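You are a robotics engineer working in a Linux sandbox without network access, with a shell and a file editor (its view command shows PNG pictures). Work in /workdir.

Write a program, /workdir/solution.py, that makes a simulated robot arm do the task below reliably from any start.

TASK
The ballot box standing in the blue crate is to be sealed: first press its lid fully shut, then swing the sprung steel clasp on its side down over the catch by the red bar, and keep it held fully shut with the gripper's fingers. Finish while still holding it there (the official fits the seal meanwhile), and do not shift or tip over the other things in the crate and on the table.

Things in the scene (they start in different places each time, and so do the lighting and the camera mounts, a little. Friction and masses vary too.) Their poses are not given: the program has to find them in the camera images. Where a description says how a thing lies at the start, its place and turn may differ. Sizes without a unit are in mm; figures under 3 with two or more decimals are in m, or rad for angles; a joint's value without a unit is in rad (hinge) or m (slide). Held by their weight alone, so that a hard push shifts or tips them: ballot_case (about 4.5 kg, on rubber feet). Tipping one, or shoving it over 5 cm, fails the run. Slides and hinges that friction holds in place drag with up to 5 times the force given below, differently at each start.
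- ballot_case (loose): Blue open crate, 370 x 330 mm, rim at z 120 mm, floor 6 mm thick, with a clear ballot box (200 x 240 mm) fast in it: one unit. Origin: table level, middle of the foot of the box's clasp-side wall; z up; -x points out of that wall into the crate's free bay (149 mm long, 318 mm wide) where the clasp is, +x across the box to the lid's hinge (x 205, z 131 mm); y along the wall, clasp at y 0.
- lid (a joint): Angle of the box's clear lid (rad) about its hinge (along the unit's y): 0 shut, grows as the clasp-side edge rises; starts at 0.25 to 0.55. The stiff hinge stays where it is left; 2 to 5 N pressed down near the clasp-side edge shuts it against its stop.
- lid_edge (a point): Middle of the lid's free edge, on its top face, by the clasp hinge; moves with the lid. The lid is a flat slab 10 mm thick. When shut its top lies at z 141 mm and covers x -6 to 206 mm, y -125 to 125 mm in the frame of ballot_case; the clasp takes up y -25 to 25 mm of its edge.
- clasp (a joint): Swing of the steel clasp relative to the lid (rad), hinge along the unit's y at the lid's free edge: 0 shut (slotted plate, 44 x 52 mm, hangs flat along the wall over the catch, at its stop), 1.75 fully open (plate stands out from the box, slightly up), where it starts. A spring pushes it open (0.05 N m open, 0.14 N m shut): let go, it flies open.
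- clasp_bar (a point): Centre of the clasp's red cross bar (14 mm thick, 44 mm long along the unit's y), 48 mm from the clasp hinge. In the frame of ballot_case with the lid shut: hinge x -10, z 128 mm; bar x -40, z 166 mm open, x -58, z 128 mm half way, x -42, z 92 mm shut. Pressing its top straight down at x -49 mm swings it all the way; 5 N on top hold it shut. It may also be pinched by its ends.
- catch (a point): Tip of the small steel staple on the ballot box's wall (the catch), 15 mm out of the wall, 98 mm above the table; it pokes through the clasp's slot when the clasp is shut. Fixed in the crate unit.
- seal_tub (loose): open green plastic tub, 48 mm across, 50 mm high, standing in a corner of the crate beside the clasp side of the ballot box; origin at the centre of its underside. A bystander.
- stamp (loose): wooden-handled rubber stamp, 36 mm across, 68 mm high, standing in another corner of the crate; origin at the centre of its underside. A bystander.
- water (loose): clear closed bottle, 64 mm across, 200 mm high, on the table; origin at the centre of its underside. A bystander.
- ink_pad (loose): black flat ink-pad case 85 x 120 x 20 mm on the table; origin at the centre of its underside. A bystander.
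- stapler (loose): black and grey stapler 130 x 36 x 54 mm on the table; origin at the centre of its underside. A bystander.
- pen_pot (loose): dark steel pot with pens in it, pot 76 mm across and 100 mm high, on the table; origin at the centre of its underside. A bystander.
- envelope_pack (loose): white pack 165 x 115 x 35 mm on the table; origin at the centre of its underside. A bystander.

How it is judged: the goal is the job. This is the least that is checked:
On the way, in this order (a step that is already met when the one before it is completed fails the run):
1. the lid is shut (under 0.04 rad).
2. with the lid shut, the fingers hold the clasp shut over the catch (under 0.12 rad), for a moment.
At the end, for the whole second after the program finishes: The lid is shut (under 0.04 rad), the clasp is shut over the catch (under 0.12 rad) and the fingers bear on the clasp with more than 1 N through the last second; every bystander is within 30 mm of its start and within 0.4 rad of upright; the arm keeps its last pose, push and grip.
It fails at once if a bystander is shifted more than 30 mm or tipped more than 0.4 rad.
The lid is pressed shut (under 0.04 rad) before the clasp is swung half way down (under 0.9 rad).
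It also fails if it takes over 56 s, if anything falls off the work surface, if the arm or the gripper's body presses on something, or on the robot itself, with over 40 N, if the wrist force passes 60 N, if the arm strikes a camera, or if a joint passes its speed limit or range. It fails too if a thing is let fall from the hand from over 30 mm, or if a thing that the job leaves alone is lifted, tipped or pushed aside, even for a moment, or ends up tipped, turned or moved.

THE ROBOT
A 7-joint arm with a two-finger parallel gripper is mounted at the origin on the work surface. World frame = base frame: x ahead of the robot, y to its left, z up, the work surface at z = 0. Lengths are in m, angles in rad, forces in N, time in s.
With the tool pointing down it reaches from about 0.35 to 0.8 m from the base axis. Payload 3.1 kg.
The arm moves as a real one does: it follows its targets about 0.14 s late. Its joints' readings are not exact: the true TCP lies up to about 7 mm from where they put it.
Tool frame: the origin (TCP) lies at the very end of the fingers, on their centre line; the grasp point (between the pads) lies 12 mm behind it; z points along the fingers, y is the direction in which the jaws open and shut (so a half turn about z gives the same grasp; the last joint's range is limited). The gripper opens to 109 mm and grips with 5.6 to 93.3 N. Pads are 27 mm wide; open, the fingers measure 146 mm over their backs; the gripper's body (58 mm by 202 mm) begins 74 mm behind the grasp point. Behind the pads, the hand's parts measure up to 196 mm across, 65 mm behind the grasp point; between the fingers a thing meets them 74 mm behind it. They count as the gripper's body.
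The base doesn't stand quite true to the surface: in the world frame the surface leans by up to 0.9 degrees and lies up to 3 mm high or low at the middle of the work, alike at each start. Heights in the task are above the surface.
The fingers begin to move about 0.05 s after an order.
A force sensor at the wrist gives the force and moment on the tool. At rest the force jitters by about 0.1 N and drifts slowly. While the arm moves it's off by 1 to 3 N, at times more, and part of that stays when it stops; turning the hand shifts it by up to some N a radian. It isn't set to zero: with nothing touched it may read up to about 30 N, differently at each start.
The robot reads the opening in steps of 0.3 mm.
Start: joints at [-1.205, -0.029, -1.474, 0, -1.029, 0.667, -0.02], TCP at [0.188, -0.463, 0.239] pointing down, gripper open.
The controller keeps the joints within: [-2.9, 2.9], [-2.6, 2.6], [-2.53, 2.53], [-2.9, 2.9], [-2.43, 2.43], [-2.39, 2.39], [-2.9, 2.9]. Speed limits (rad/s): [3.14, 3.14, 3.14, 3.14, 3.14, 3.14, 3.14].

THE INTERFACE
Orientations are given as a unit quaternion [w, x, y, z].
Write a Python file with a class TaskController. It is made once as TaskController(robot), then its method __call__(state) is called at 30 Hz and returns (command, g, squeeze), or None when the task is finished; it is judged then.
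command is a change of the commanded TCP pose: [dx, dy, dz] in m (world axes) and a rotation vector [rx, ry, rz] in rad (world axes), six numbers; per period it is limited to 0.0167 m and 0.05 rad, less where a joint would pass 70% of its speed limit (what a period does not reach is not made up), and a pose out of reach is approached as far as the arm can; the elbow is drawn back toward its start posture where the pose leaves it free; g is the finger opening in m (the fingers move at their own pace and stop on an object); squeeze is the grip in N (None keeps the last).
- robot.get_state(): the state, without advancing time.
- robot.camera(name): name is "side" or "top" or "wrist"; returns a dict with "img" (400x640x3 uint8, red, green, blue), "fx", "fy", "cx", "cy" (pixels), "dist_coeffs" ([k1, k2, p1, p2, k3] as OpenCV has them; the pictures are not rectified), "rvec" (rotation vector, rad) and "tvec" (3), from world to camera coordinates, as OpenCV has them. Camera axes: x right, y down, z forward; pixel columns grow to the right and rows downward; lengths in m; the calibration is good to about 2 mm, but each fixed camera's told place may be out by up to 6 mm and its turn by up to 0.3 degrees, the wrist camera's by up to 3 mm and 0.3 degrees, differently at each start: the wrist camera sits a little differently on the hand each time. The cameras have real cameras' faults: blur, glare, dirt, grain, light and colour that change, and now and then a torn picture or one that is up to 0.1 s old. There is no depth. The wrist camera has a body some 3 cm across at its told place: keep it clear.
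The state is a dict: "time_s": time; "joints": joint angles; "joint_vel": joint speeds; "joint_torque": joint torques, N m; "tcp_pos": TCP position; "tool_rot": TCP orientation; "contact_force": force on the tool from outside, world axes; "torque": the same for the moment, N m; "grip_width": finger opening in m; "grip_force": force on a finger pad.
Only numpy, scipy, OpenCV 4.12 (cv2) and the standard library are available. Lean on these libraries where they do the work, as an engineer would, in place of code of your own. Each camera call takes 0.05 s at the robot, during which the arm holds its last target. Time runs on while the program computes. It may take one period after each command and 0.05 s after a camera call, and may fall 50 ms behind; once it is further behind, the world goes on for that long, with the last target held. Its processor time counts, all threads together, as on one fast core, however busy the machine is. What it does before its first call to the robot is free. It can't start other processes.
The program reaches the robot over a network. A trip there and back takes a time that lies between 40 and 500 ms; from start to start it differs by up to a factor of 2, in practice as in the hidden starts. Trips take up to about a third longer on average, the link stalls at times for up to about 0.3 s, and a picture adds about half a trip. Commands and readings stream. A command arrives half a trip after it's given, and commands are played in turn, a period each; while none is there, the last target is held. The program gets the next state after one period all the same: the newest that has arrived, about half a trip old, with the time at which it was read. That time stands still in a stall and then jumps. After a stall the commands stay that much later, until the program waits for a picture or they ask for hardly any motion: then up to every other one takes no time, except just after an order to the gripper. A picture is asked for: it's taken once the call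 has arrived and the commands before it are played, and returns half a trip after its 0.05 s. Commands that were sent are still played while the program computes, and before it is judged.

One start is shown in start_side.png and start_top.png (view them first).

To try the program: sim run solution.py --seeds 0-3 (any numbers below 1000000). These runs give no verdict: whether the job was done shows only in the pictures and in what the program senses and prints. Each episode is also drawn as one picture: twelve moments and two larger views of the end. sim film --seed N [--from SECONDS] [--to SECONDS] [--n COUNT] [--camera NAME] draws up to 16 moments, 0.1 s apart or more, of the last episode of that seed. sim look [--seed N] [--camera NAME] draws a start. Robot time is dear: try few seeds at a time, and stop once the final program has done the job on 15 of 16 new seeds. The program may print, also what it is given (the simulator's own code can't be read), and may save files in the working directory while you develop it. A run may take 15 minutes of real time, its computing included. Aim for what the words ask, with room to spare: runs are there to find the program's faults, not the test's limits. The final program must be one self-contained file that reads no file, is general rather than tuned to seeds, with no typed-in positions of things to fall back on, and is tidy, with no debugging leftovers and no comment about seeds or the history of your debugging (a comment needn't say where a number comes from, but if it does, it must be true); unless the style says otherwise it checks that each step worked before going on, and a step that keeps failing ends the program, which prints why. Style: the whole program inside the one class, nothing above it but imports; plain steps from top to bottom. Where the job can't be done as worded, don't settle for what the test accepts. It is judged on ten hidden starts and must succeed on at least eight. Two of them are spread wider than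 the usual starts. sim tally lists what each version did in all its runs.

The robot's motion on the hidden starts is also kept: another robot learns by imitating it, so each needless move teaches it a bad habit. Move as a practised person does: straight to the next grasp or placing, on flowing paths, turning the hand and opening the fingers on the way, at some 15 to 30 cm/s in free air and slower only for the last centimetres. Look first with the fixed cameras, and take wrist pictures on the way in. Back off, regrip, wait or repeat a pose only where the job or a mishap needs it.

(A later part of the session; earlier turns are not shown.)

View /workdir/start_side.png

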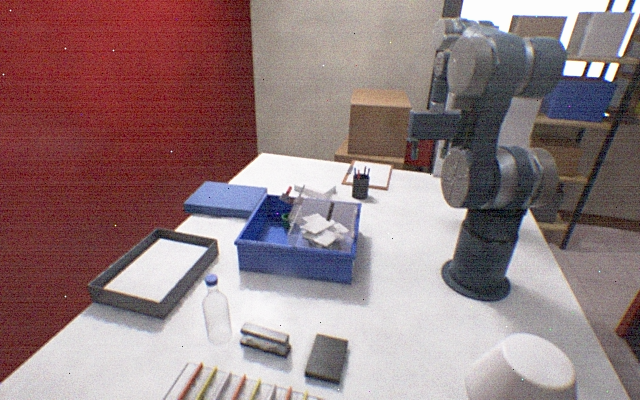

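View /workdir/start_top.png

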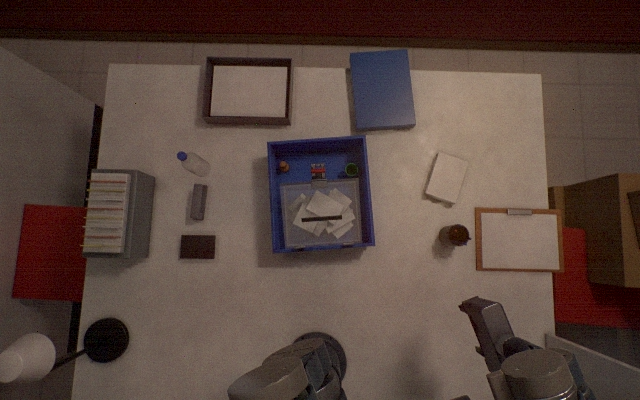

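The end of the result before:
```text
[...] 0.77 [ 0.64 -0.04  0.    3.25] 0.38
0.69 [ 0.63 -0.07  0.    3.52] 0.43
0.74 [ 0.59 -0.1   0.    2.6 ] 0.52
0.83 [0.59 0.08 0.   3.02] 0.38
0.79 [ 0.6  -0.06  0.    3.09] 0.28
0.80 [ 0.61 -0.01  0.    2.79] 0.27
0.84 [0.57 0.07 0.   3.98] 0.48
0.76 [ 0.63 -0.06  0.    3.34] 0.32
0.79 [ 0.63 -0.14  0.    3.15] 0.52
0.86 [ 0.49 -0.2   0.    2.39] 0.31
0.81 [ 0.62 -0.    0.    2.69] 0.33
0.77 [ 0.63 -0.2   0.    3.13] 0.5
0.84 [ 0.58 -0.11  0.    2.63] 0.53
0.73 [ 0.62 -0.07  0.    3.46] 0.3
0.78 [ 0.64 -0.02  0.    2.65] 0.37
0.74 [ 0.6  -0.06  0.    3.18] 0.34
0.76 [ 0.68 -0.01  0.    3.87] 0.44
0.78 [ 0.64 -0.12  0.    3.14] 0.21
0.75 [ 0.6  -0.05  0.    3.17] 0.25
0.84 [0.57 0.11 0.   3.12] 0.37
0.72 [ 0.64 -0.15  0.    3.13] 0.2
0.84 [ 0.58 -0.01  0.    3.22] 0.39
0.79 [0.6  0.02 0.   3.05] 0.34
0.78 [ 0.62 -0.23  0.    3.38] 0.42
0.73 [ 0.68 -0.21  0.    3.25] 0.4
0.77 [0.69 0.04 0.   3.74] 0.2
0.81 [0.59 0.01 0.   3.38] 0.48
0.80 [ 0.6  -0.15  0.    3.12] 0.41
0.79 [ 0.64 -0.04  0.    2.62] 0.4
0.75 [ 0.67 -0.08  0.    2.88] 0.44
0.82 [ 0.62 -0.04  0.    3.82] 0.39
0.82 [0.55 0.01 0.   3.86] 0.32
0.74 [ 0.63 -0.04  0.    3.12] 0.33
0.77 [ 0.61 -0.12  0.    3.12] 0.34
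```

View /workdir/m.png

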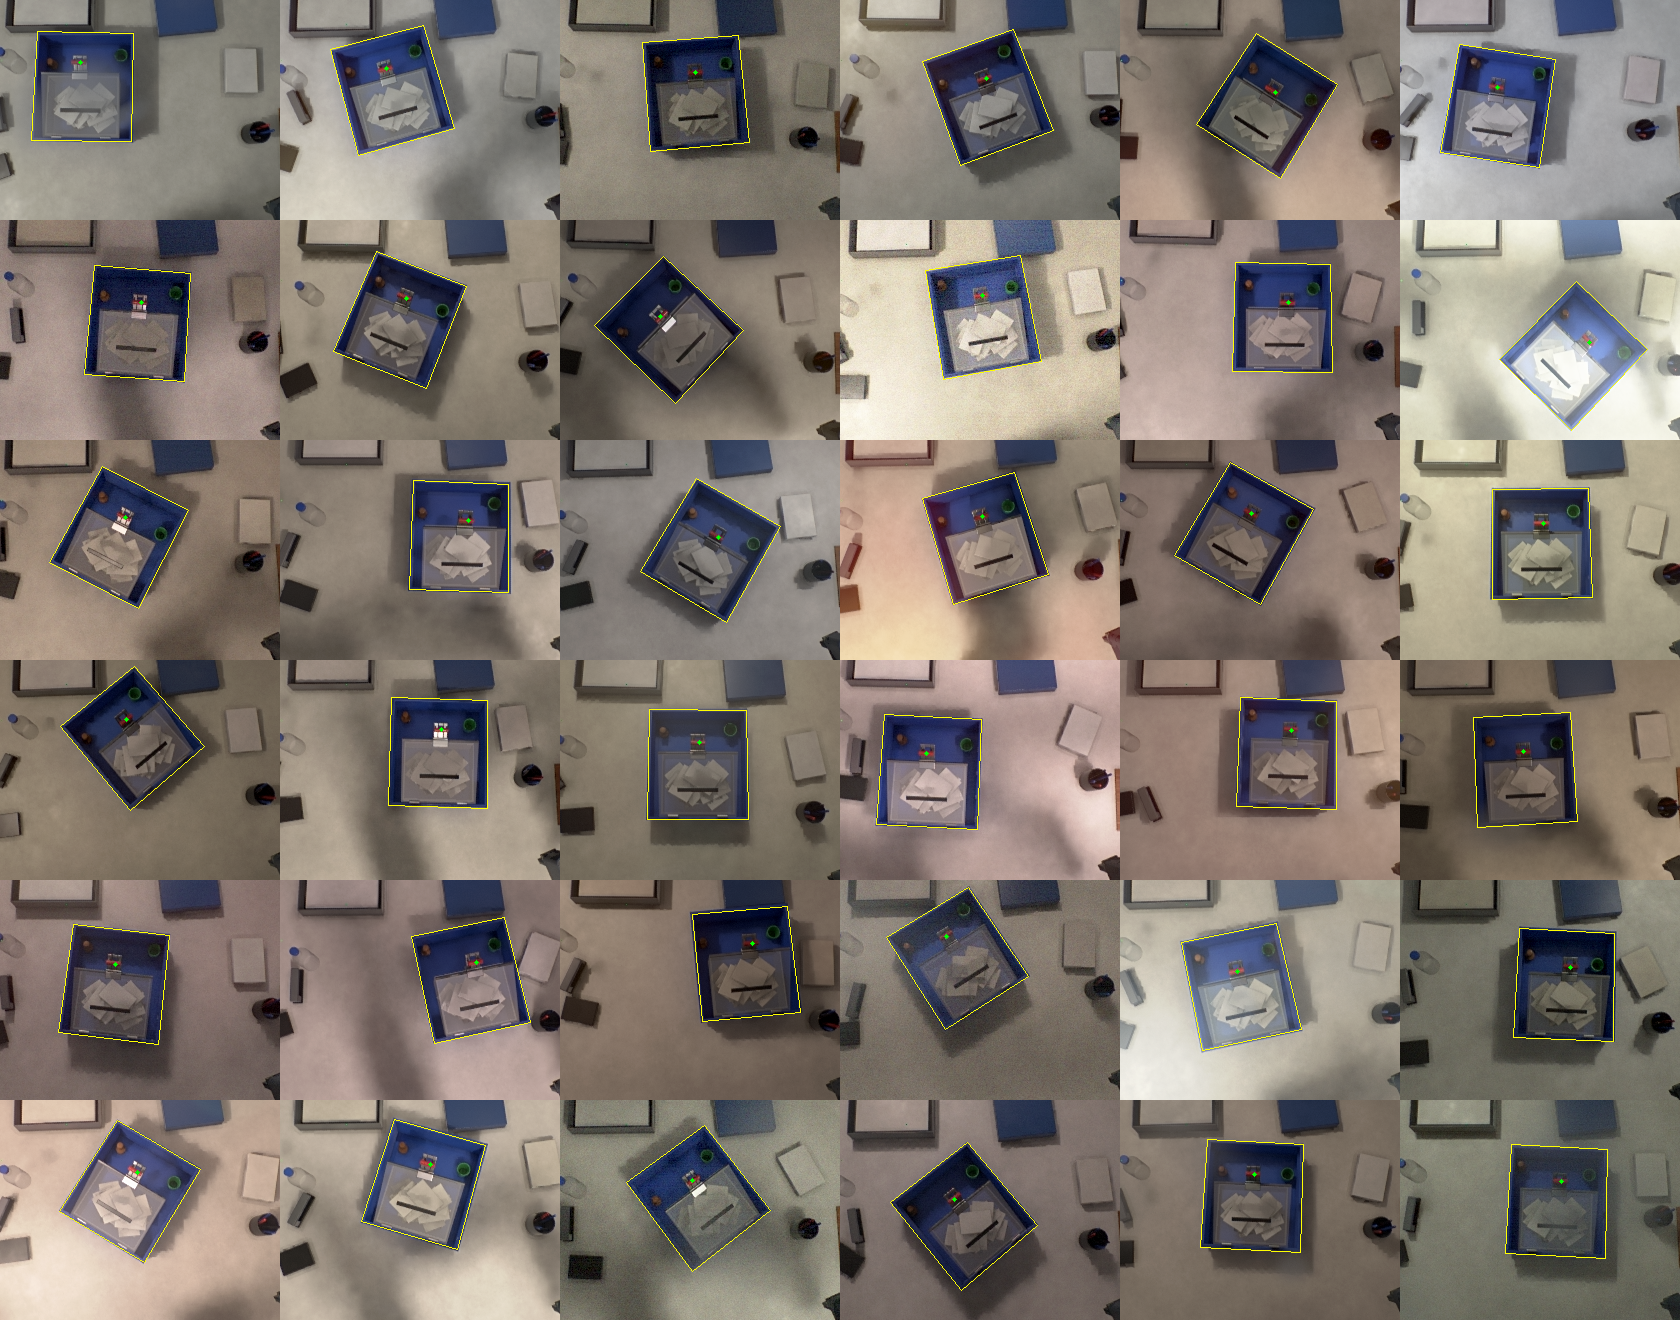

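```bash
cd /workdir; cat solution.py; sim run solution.py --seeds 200-203
```

```text
import cv2
import numpy as np
from scipy.interpolate import BPoly
from scipy.ndimage import map_coordinates
from scipy.optimize import least_squares
from scipy.spatial.transform import Rotation


class TaskController:
    """Presses the ballot box's lid shut, swings its clasp down and holds it there.

    Both are done with the tips of the closed fingers, the hand pointing down and
    the wrist camera over the crate's free bay. A "unit" is the crate's pose
    [x, y, z, yaw]; the geometry below is in the crate's frame, in metres.
    """

    RIM_X = (-0.158, 0.218)                     # outer edges of the rim, lip included
    RIM_Y = 0.168
    RIM_Z = 0.120
    BOX_LENGTH = 0.200
    LID_HALF_WIDTH = 0.125
    LID_HINGE = np.array([0.205, 0.0, 0.131])
    LID_SPOT = np.array([0.040, 0.0, 0.141])    # where the shut lid is pressed
    LID_WIDEST = 0.65
    CLASP_HINGE = np.array([-0.010, 0.0, 0.128])
    CLASP_OPEN = 1.75
    BAR_OPEN = np.array([-0.040, 0.0, 0.166])
    BAR_RADIUS = 0.007
    BAR_LENGTH = 0.044

    START_TCP = np.array([0.188, -0.463, 0.239])    # commanded pose; at first the arm sags below it
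    PERIOD = 1 / 30
    FREE_SPEED = 0.30
    PUSH_SPEED = 0.08
    CREEP_SPEED = 0.010
    EASING = 6.0                                # 1/s: a stroke slows to a creep as its end nears
    ACCELERATION = 0.6
    TURN_SPEED = 1.2
    ARM_STIFFNESS = 5000.0                      # N/m, roughly, pressing down
    STOP_RISE = 5.0                             # N above the drag that marks a stop
    HEIGHT_DOUBT = 0.014                        # arm's and table's errors together
    FORCE_LIMIT = 48.0
    SQUEEZE = 30.0
    TRIES = 3

    class Failure(Exception):
        """A step that cannot be completed."""

    def __init__(self, robot):
        self.robot = robot
        self.state = None
        self.target_pos = self.START_TCP.copy()
        self.target_yaw = None
        self.force_zero = None
        self.felt = []                          # (height, upward force) along the latest move
        self.steps = self.job()

    def __call__(self, state):
        if self.state is None or state["time_s"] > self.state["time_s"]:
            if self.force_zero is None:
                self.force_zero = np.array(state["contact_force"])
            self.felt.append((state["tcp_pos"][2], state["contact_force"][2] - self.force_zero[2]))
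        self.state = state
        try:
            return next(self.steps), 0.0, self.SQUEEZE
        except StopIteration:
            return None
        except self.Failure as why:
            print(f"Giving up: {why}.")
            return None

    # ------------------------------------------------------------------ the job

    def job(self):
        tool_x = Rotation.from_quat(self.state["tool_rot"], scalar_first=True).apply([1, 0, 0])
        self.target_yaw = np.arctan2(tool_x[1], tool_x[0])

        # 1. Find the crate, and how far its lid stands open, from above.
        unit, lid = self.look("top", self.find_crate, "the crate")
        print(f"Crate at {unit[:2].round(3)}, yaw {unit[3]:.2f}, lid open {lid:.2f}.")

        for _ in range(self.TRIES):
            # 2. Press the lid down until it meets its stop at the height of a shut lid.
            yield from self.push_lid(unit, lid)
            at_stop = yield from self.press(unit, [0, 0, -1], travel=0.030)
            height, force = self.felt[-1]
            if not at_stop or abs(height - self.LID_SPOT[2]) > self.HEIGHT_DOUBT:
                print(f"The lid is not shut: top at {height * 1000:.1f} mm, {force:.0f} N.")
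                yield from self.back_off(unit)
                continue
            print(f"Lid shut: top at {height * 1000:.1f} mm, {force:.0f} N.")
            unit[2], lid = height - self.LID_SPOT[2], 0.0

            # 3. While still on the lid, see exactly where the bar is.
            unit = self.look("wrist", lambda cam: self.find_bar(cam, unit), "the red bar")

            # 4. Swing the clasp down by its bar and press it against its stop.
            yield from self.swing_clasp(unit)
            at_stop = yield from self.press(unit, [0.4, 0, -1], travel=0.012)
            yield from self.hold(0.4)

            # 5. Finish there if the fingers bear on the bar at its shut height.
            height, force = self.felt[-1]
            gap = height - self.to_world(unit, self.on_bar(0.0))[2]
            if at_stop and -0.007 < gap < 0.002 and force > self.STOP_RISE:
                print(f"Holding the clasp shut: {gap * 1000:+.1f} mm from its stop, {force:.0f} N.")
                return
            print(f"The clasp is not held shut: {gap * 1000:+.1f} mm from its stop, {force:.0f} N.")
            yield from self.back_off(unit)
        raise self.Failure(f"the box was not shut and held in {self.TRIES} tries")

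    def push_lid(self, unit, lid):
        """Arcs onto the lid and follows its swing to just above shut."""
        arc = self.to_world(unit, self.on_lid(self.LID_SPOT, np.linspace(lid + 0.12, 0.05, 60)))
        onward = (arc[1] - arc[0]) / np.linalg.norm(arc[1] - arc[0])
        distance = np.linalg.norm(arc[0] - self.target_pos)
        lead_in = arc[0] - onward * min(0.09, distance / 2)
        lead_out = self.target_pos + (lead_in - self.target_pos) * [0.3, 0.3, 1.0]
        yield from self.follow([lead_out, lead_in], arc, unit[3])

    def swing_clasp(self, unit):
        """Hops from the lid onto the bar and follows its swing to just short of shut."""
        arc = self.to_world(unit, self.on_bar(np.linspace(self.CLASP_OPEN, 0.10, 60)))
        lead_out = self.target_pos + [0, 0, 0.045]
        lead_in = self.to_world(unit, self.on_bar(self.CLASP_OPEN) + [0.012, 0, 0.035])
        yield from self.follow([lead_out, lead_in], arc, unit[3])

    def back_off(self, unit):
        """Rises until the fingers are clear of the open clasp."""
        clear = self.target_pos.copy()
        clear[2] = self.to_world(unit, self.BAR_OPEN)[2] + 0.05
        rise = np.linspace(self.target_pos, clear, 20)
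        yield from self.follow([], rise[1:], self.target_yaw)

    # ----------------------------------------------------------------- geometry

    @staticmethod
    def to_world(unit, points):
        turn = Rotation.from_rotvec([0, 0, unit[3]]).as_matrix()
        return np.asarray(points) @ turn.T + unit[:3]

    @staticmethod
    def swung(point, hinge, angles):
        turn = Rotation.from_rotvec(np.multiply.outer(angles, [0, 1, 0]))
        return turn.apply(point - hinge) + hinge

    def on_lid(self, point, angles):
        return self.swung(point, self.LID_HINGE, angles)

    def on_bar(self, angles):
        """Fingertip place on top of the bar at the given clasp angles.

        The fingertips slip a little outward over the bar in the upper half of the
        swing and inward in the lower half, so friction helps and cannot wedge it.
        """
        centre = self.swung(self.BAR_OPEN, self.CLASP_HINGE, angles - self.CLASP_OPEN)
        slip = np.interp(angles, np.linspace(0, self.CLASP_OPEN, 3), [-0.002, -0.0045, 0.002])
        return centre + np.multiply.outer(slip, [1, 0, 0]) + [0, 0, self.BAR_RADIUS]

    # ------------------------------------------------------------------- motion

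    def step_to(self, pos, yaw):
        command = np.r_[pos - self.target_pos, 0.0, 0.0, yaw - self.target_yaw]
        self.target_pos, self.target_yaw = np.array(pos), yaw
        return command

    def hold(self, seconds):
        for _ in range(round(seconds / self.PERIOD)):
            yield np.zeros(6)

    def follow(self, controls, stroke, yaw):
        """Flies a Bezier curve to the start of a stroke, turning to yaw, and goes on along it."""
        shares = np.linspace(0, 1, 120, endpoint=False)
        curve = BPoly(np.array([self.target_pos, *controls, stroke[0]])[:, None], [0, 1])(shares)
        path = np.vstack([curve, stroke])
        gaps = np.linalg.norm(np.diff(path, axis=0), axis=1)
        along = np.r_[0, np.cumsum(gaps)]
        turn = (yaw - self.target_yaw + np.pi) % (2 * np.pi) - np.pi
        turned = np.minimum(along / (0.9 * along[len(curve)]), 1)
        yaws = self.target_yaw + turn * turned**2 * (3 - 2 * turned)

        # The fastest pace that the bends, the turning hand and the stroke allow.
        bend = np.linalg.norm(np.gradient(np.gradient(path, along, axis=0), along, axis=0), axis=1)
        speed = np.minimum(self.FREE_SPEED, np.sqrt(2 * self.ACCELERATION / (bend + 1e-6)))
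        speed = np.minimum(speed, self.TURN_SPEED / (np.abs(np.gradient(yaws, along)) + 1e-6))
        easing = self.CREEP_SPEED + self.EASING * (along[-1] - along[len(curve):])
        speed[len(curve):] = np.minimum(self.PUSH_SPEED, easing)
        speed[0] = self.CREEP_SPEED
        reachable = speed**2 + 2 * self.ACCELERATION * np.abs(along[:, None] - along)
        speed = np.sqrt(reachable.min(axis=1))
        times = np.r_[0, np.cumsum(2 * gaps / (speed[1:] + speed[:-1]))]

        del self.felt[:-1]
        for time in np.linspace(0, times[-1], int(times[-1] / self.PERIOD) + 2)[1:]:
            pos = np.array([np.interp(time, times, axis) for axis in path.T])
            if pos[2] < self.target_pos[2] and self.overloaded():
                raise self.Failure("the hand ran into something")
            yield self.step_to(pos, np.interp(time, times, yaws))

    def overloaded(self):
        return np.linalg.norm(self.state["contact_force"] - self.force_zero) > self.FORCE_LIMIT

    def press(self, unit, direction, travel):
        """Creeps on, down by at most travel; tells whether a stop was met."""
        step = (self.to_world(unit, direction) - unit[:3]) * self.CREEP_SPEED * self.PERIOD
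        start = self.target_pos[2]
        deadline = self.state["time_s"] + 5.0
        while self.target_pos[2] > start - travel and self.state["time_s"] < deadline:
            # At a stop the force rises above what it took to move just before.
            heights, forces = np.array(self.felt).T
            height, force = self.felt[-1]
            just_before = (heights > height + 0.001) & (heights < height + 0.012)
            drag = np.percentile(forces[just_before], 75) if just_before.any() else force
            if height < start + 0.008 and forces[-2:].min() > drag + self.STOP_RISE:
                return True
            if self.overloaded():
                return False
            # The target never leads the readings by much, however late they come.
            lead = height - self.target_pos[2] - max(force, 0.0) / self.ARM_STIFFNESS
            yield self.step_to(self.target_pos + step * (lead < 0.0035), self.target_yaw)
        return False

    # ------------------------------------------------------------------- vision

    def look(self, camera, find, what):
        for _ in range(5):
            found = find(self.robot.camera(camera))
            if found is not None:
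                return found
        raise self.Failure(f"the {camera} camera cannot make out {what}")

    @staticmethod
    def colours(cam):
        """Blueness and redness of each pixel, as log ratios that shade hardly changes."""
        red, green, blue = cv2.split(np.log(cv2.GaussianBlur(np.float32(cam["img"]), (0, 0), 0.8) + 12))
        return blue - (red + green) / 2, np.maximum(red - np.maximum(green, blue), 0)

    @staticmethod
    def project(cam, points):
        matrix = np.array([[cam["fx"], 0, cam["cx"]], [0, cam["fy"], cam["cy"]], [0, 0, 1]])
        pixels, _ = cv2.projectPoints(points.reshape(-1, 3), cam["rvec"], cam["tvec"],
                                      matrix, cam["dist_coeffs"])
        return pixels.reshape(*points.shape[:-1], 2)

    @staticmethod
    def sample(image, pixels):
        return map_coordinates(image, [pixels[..., 1], pixels[..., 0]], order=1, mode="nearest")

    @staticmethod
    def grid(xs, ys, z):
        return np.stack(np.broadcast_arrays(xs[:, None], ys, z), axis=-1)

    @staticmethod
    def match(plan, pattern):
        """Likeness (up to 1) and centre cell of the place where the pattern stands out most."""
        pattern = np.float32(pattern)
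        rows, cols = pattern.shape
        _, _, _, (col, row) = cv2.minMaxLoc(cv2.matchTemplate(plan, pattern, cv2.TM_CCOEFF))
        likeness = cv2.matchTemplate(plan[row:row + rows, col:col + cols], pattern, cv2.TM_CCOEFF_NORMED)
        return likeness.item(), (row + rows // 2, col + cols // 2)

    def find_crate(self, cam):
        """The crate's pose and the lid's angle in the top picture, or None."""
        blueness, redness = self.colours(cam)

        # Match the crate's blue pattern, at every turn, against a plan of the table.
        cell, half = 0.008, 36
        table = self.grid(np.arange(0.0, 1.15, cell), np.arange(-0.8, 0.8, cell), self.RIM_Z)
        plan = self.sample(blueness, self.project(cam, table))
        offsets = np.arange(-half, half + 1) * cell
        patch = self.grid(offsets, offsets, 0.0)
        best, unit = 0.5, None
        for yaw in np.radians(np.arange(0, 360, 5)):
            x, y, _ = np.moveaxis(self.to_world([0, 0, 0, -yaw], patch), -1, 0)
            crate = (x > self.RIM_X[0]) & (x < self.RIM_X[1]) & (abs(y) < self.RIM_Y)
            box = (x > 0) & (x < self.BOX_LENGTH) & (abs(y) < self.LID_HALF_WIDTH)
            score, centre = self.match(plan, crate & ~box)
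            if score > best:
                best, unit = score, np.r_[table[centre][:2], 0.0, yaw]
        if unit is not None:
            unit = self.fit_rim(cam, blueness, unit)
        if unit is None:
            return None

        # The red bar rides on the lid; if it cannot be seen, allow for the widest opening.
        angles = np.linspace(0.2, self.LID_WIDEST, 46)
        across = np.linspace(-0.4, 0.4, 7)[:, None] * [0, self.BAR_LENGTH, 0]
        bars = self.on_lid(self.BAR_OPEN, angles)[:, None] + across
        red = self.sample(redness, self.project(cam, self.to_world(unit, bars))).mean(axis=1)
        return unit, angles[red.argmax()] if np.ptp(red) > 0.15 else self.LID_WIDEST

    def fit_rim(self, cam, blueness, unit):
        """Refines the pose on the rim's outer edges; None if they do not fit."""
        share = np.linspace(0.05, 0.95, 30)
        xs, ys = np.interp(share, [0, 1], self.RIM_X), (2 * share - 1) * self.RIM_Y
        sides = self.grid(xs, np.array([-self.RIM_Y, self.RIM_Y]), self.RIM_Z)
        ends = self.grid(np.array(self.RIM_X), ys, self.RIM_Z)
        rim = np.vstack([sides.reshape(-1, 3), ends.reshape(-1, 3)])
        outward = np.sign(rim) * np.repeat([[0, 1, 0], [1, 0, 0]], 2 * len(share), axis=0)

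        # The edge is where blueness drops fastest on a line across the rim.
        offsets = np.linspace(-0.025, 0.025, 101)
        lines = self.to_world(unit, rim[:, None] + offsets[:, None] * outward[:, None])
        slope = np.gradient(self.sample(blueness, self.project(cam, lines)), axis=1)
        edge = offsets[slope.argmin(axis=1)]

        # How far a small shift in x and y and a small turn move each edge point outward.
        effect = np.c_[outward[:, :2], np.cross(rim, outward)[:, 2]]
        fit = least_squares(lambda move: effect @ move - edge, np.zeros(3), loss="soft_l1", f_scale=0.002)
        if np.mean(np.abs(fit.fun) < 0.008) < 0.6:
            return None
        return np.r_[self.to_world(unit, [*fit.x[:2], 0.0]), unit[3] + fit.x[2]]

    def find_bar(self, cam, unit):
        """The crate's pose corrected by the open bar in a wrist picture, or None."""
        _, redness = self.colours(cam)

        # Match the bar's outline against a plan drawn at the bar's height.
        cell, half_x, half_y = 0.0005, 28, 56
        offsets = np.arange(-130, 131) * cell
        around = self.to_world(unit, self.BAR_OPEN + self.grid(offsets, offsets, 0.0))
        plan = self.sample(redness, self.project(cam, around))
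        x, y = np.abs(np.mgrid[-half_x:half_x + 1, -half_y:half_y + 1]) * cell
        bar = (x <= self.BAR_RADIUS) & (y <= self.BAR_LENGTH / 2)
        score, centre = self.match(plan, bar)
        if score < 0.55:
            return None
        shift = around[centre] - self.to_world(unit, self.BAR_OPEN)
        return unit + np.r_[shift, 0.0]
seed 200: ran (9.85 s, 0.06 s of it while the program computed)
  peaks (forces smoothed over 0.04 s; joint_speed as a share of its limit): {'wrist_N': 24.43, 'joint_speed': 0.26}
  printed:
    Crate at [ 0.615 -0.064], yaw 3.26, lid open 0.48.
    Lid shut: top at 144.7 mm, 11 N.
    Holding the clasp shut: -1.6 mm from its stop, 17 N.
seed 201: ran (10.04 s, 0.05 s of it while the program computed)
  peaks (forces smoothed over 0.04 s; joint_speed as a share of its limit): {'wrist_N': 24.59, 'joint_speed': 0.25}
  printed:
    Crate at [0.588 0.053], yaw 3.61, lid open 0.36.
    Lid shut: top at 144.6 mm, 11 N.
    Holding the clasp shut: -1.7 mm from its stop, 20 N.
seed 202: ran (8.93 s)
  peaks (forces smoothed over 0.04 s; joint_speed as a share of its limit): {'wrist_N': 20.19, 'joint_speed': 0.29}
  printed:
    Crate at [ 0.656 -0.127], yaw 3.21, lid open 0.24.
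    Lid shut: top at 144.5 mm, 10 N.
    Holding the clasp shut: -1.3 mm from its stop, 15 N.
seed 203: ran (9.81 s, 0.05 s of it while the program computed)
  peaks (forces smoothed over 0.04 s; joint_speed as a share of its limit): {'wrist_N': 23.6, 'joint_speed': 0.27}
  printed:
    Crate at [0.621 0.057], yaw 3.52, lid open 0.35.
    Lid shut: top at 144.3 mm, 11 N.
    Holding the clasp shut: -1.5 mm from its stop, 16 N.
seed 200 drawn, picture: /workdir/pics/film_19_200.png
seed 201 drawn, picture: /workdir/pics/film_19_201.png
seed 202 drawn, picture: /workdir/pics/film_19_202.png
seed 203 drawn, picture: /workdir/pics/film_19_203.png
4 run
```

```bash
cd /workdir; sim run solution.py --seeds 204-209 | grep -v drawn; sim run solution.py --seeds 210-215 | grep -v drawn; python3 - <<'E'
import cv2,glob,numpy as np
I=[]
for s in range(200,216):
    im=cv2.imread(sorted(glob.glob(f'pics/film_*_{s}.png'))[-1])
    t=cv2.resize(im[675:1050,:600],(480,300));cv2.putText(t,str(s),(400,285),0,.8,(0,255,255),2);I.append(t)
cv2.imwrite('m.png',np.vstack([np.hstack(I[i:i+4]) for i in range(0,16,4)]))
E
```

View /workdir/m.png

```text
seed 204: ran (10.25 s, 0.06 s of it while the program computed)
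  peaks (forces smoothed over 0.04 s; joint_speed as a share of its limit): {'wrist_N': 26.49, 'joint_speed': 0.27}
  printed:
    Crate at [0.603 0.082], yaw 3.24, lid open 0.38.
    Lid shut: top at 144.4 mm, 11 N.
    Holding the clasp shut: -1.5 mm from its stop, 18 N.
seed 205: ran (10.56 s)
  peaks (forces smoothed over 0.04 s; joint_speed as a share of its limit): {'wrist_N': 27.0, 'joint_speed': 0.29}
  printed:
    Crate at [0.641 0.038], yaw 3.03, lid open 0.46.
    Lid shut: top at 144.1 mm, 10 N.
    Holding the clasp shut: -1.6 mm from its stop, 18 N.
seed 206: ran (9.5 s)
  peaks (forces smoothed over 0.04 s; joint_speed as a share of its limit): {'wrist_N': 22.12, 'joint_speed': 0.3}
  printed:
    Crate at [ 0.655 -0.052], yaw 2.94, lid open 0.31.
    Lid shut: top at 144.3 mm, 10 N.
    Holding the clasp shut: -1.4 mm from its stop, 16 N.
seed 207: ran (9.86 s, 0.07 s of it while the program computed)
  peaks (forces smoothed over 0.04 s; joint_speed as a share of its limit): {'wrist_N': 23.35, 'joint_speed': 0.3}
  printed:
    Crate at [ 0.648 -0.078], yaw 3.08, lid open 0.47.
    Lid shut: top at 144.4 mm, 10 N.
    Holding the clasp shut: -1.5 mm from its stop, 16 N.
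seed 208: ran (9.69 s)
  peaks (forces smoothed over 0.04 s; joint_speed as a share of its limit): {'wrist_N': 27.14, 'joint_speed': 0.25}
  printed:
    Crate at [ 0.561 -0.193], yaw 3.48, lid open 0.46.
    Lid shut: top at 145.6 mm, 11 N.
    Holding the clasp shut: -1.7 mm from its stop, 19 N.
seed 209: ran (9.6 s, 0.06 s of it while the program computed)
  peaks (forces smoothed over 0.04 s; joint_speed as a share of its limit): {'wrist_N': 21.84, 'joint_speed': 0.27}
  printed:
    Crate at [ 0.599 -0.02 ], yaw 3.23, lid open 0.33.
    Lid shut: top at 144.7 mm, 9 N.
    Holding the clasp shut: -1.7 mm from its stop, 19 N.
6 run
seed 210: ran (10.0 s)
  peaks (forces smoothed over 0.04 s; joint_speed as a share of its limit): {'wrist_N': 29.96, 'joint_speed': 0.24}
  printed:
    Crate at [0.559 0.119], yaw 3.84, lid open 0.25.
    Lid shut: top at 144.6 mm, 12 N.
    Holding the clasp shut: -1.6 mm from its stop, 19 N.
seed 211: ran (10.08 s, 0.06 s of it while the program computed)
  peaks (forces smoothed over 0.04 s; joint_speed as a share of its limit): {'wrist_N': 24.39, 'joint_speed': 0.24}
  printed:
    Crate at [0.574 0.055], yaw 3.67, lid open 0.43.
    Lid shut: top at 144.7 mm, 11 N.
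    Holding the clasp shut: -1.8 mm from its stop, 21 N.
seed 212: ran (9.47 s, 0.07 s of it while the program computed)
  peaks (forces smoothed over 0.04 s; joint_speed as a share of its limit): {'wrist_N': 20.57, 'joint_speed': 0.22}
  printed:
    Crate at [ 0.632 -0.019], yaw 3.75, lid open 0.35.
    Lid shut: top at 144.4 mm, 10 N.
    Holding the clasp shut: -1.4 mm from its stop, 17 N.
seed 213: ran (9.8 s, 0.06 s of it while the program computed)
  peaks (forces smoothed over 0.04 s; joint_speed as a share of its limit): {'wrist_N': 24.23, 'joint_speed': 0.3}
  printed:
    Crate at [ 0.638 -0.114], yaw 2.93, lid open 0.39.
    Lid shut: top at 144.6 mm, 9 N.
    Holding the clasp shut: -1.4 mm from its stop, 17 N.
seed 214: ran (10.33 s, 0.05 s of it while the program computed)
  peaks (forces smoothed over 0.04 s; joint_speed as a share of its limit): {'wrist_N': 33.34, 'joint_speed': 0.23}
  printed:
    Crate at [0.53 0.03], yaw 3.71, lid open 0.47.
    Lid shut: top at 145.2 mm, 10 N.
    Holding the clasp shut: -1.8 mm from its stop, 20 N.
seed 215: ran (9.16 s)
  peaks (forces smoothed over 0.04 s; joint_speed as a share of its limit): {'wrist_N': 24.0, 'joint_speed': 0.26}
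  printed:
    Crate at [ 0.578 -0.097], yaw 2.75, lid open 0.40.
    Lid shut: top at 145.1 mm, 11 N.
    Holding the clasp shut: -1.4 mm from its stop, 16 N.
6 run
```

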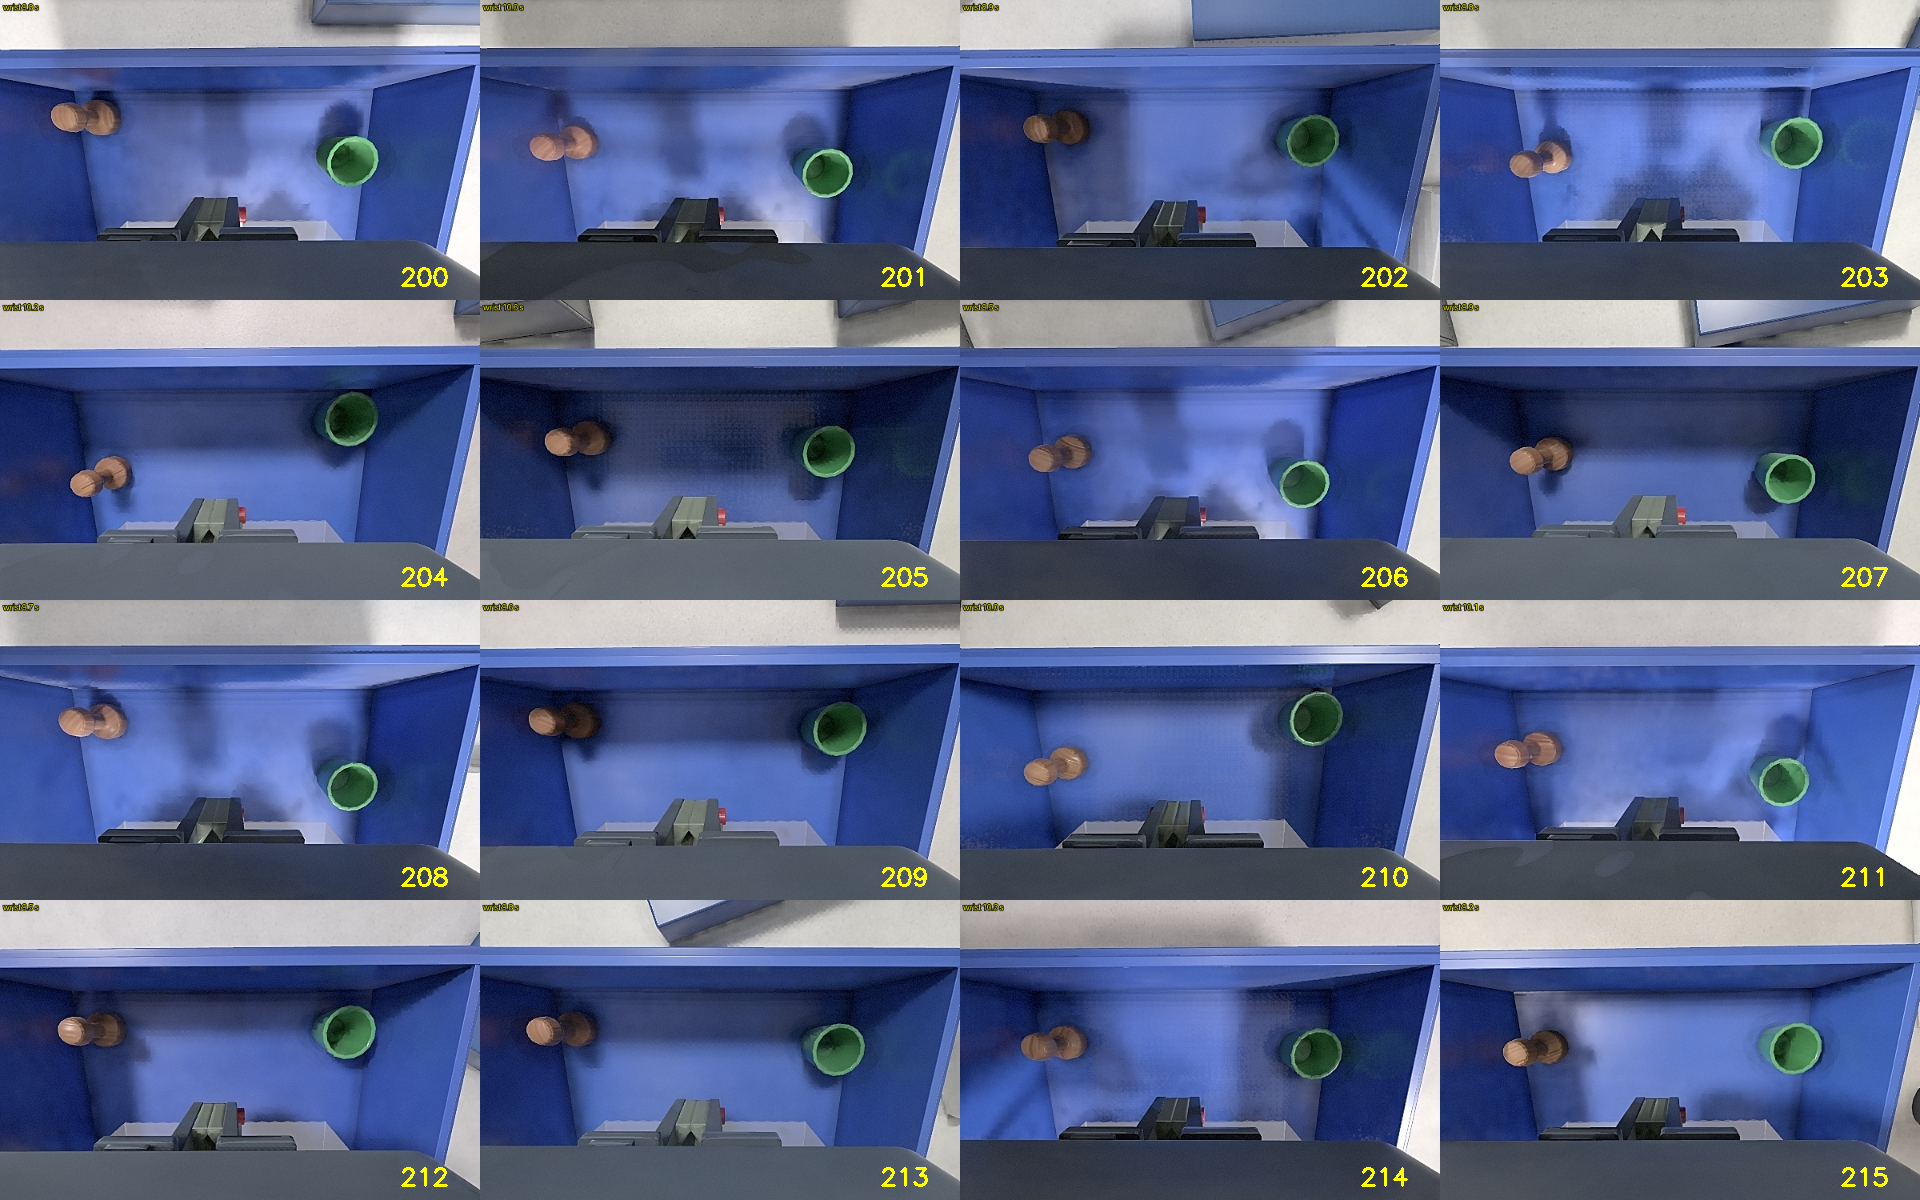

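```bash
cd /workdir; sim film --seed 214 --from 2 --to 9.5 --n 16 --camera side; sim tally | tail -40; cp $(ls -t pics/*.png | head -1) m.png
```

View /workdir/m.png

```text
picture: /workdir/pics/part_0_214.png
version 1, probe.py: 1 runs, on seeds 8; peak wrist force 1 N, highest fall 0 mm, largest shift of a thing to be left alone 0 mm
version 2, explore.py: 1 runs, on seeds 8; peak wrist force 41 N, highest fall 0 mm, largest shift of a thing to be left alone 0 mm
version 3, probe2.py: 2 runs, on seeds 8-9; peak wrist force 1 N, highest fall 0 mm, largest shift of a thing to be left alone 0 mm
version 4, dev.py: 3 runs, on seeds 0-2; peak wrist force 22 N, highest fall 0 mm, largest shift of a thing to be left alone 0 mm
version 5, dev.py: 3 runs, on seeds 3-4,11; peak wrist force 27 N, highest fall 0 mm, largest shift of a thing to be left alone 0 mm
version 6, miss.py: 1 runs, on seeds 5; peak wrist force 24 N, highest fall 0 mm, largest shift of a thing to be left alone 0 mm
version 7, dev.py: 4 runs, on seeds 4,6,9,11; peak wrist force 27 N, highest fall 0 mm, largest shift of a thing to be left alone 0 mm
version 8, solution.py as it stands: 16 runs, on seeds 200-215; peak wrist force 33 N, highest fall 0 mm, largest shift of a thing to be left alone 0 mm
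```

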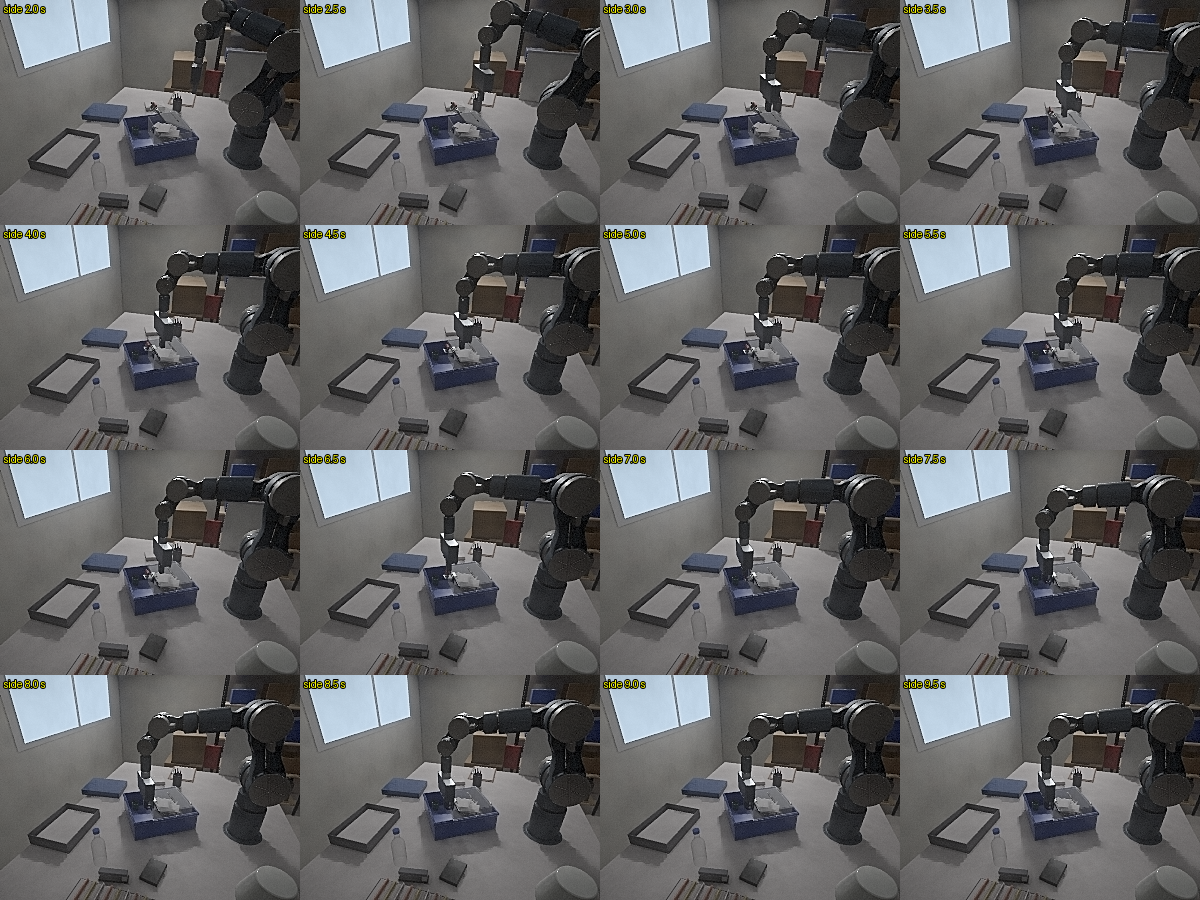

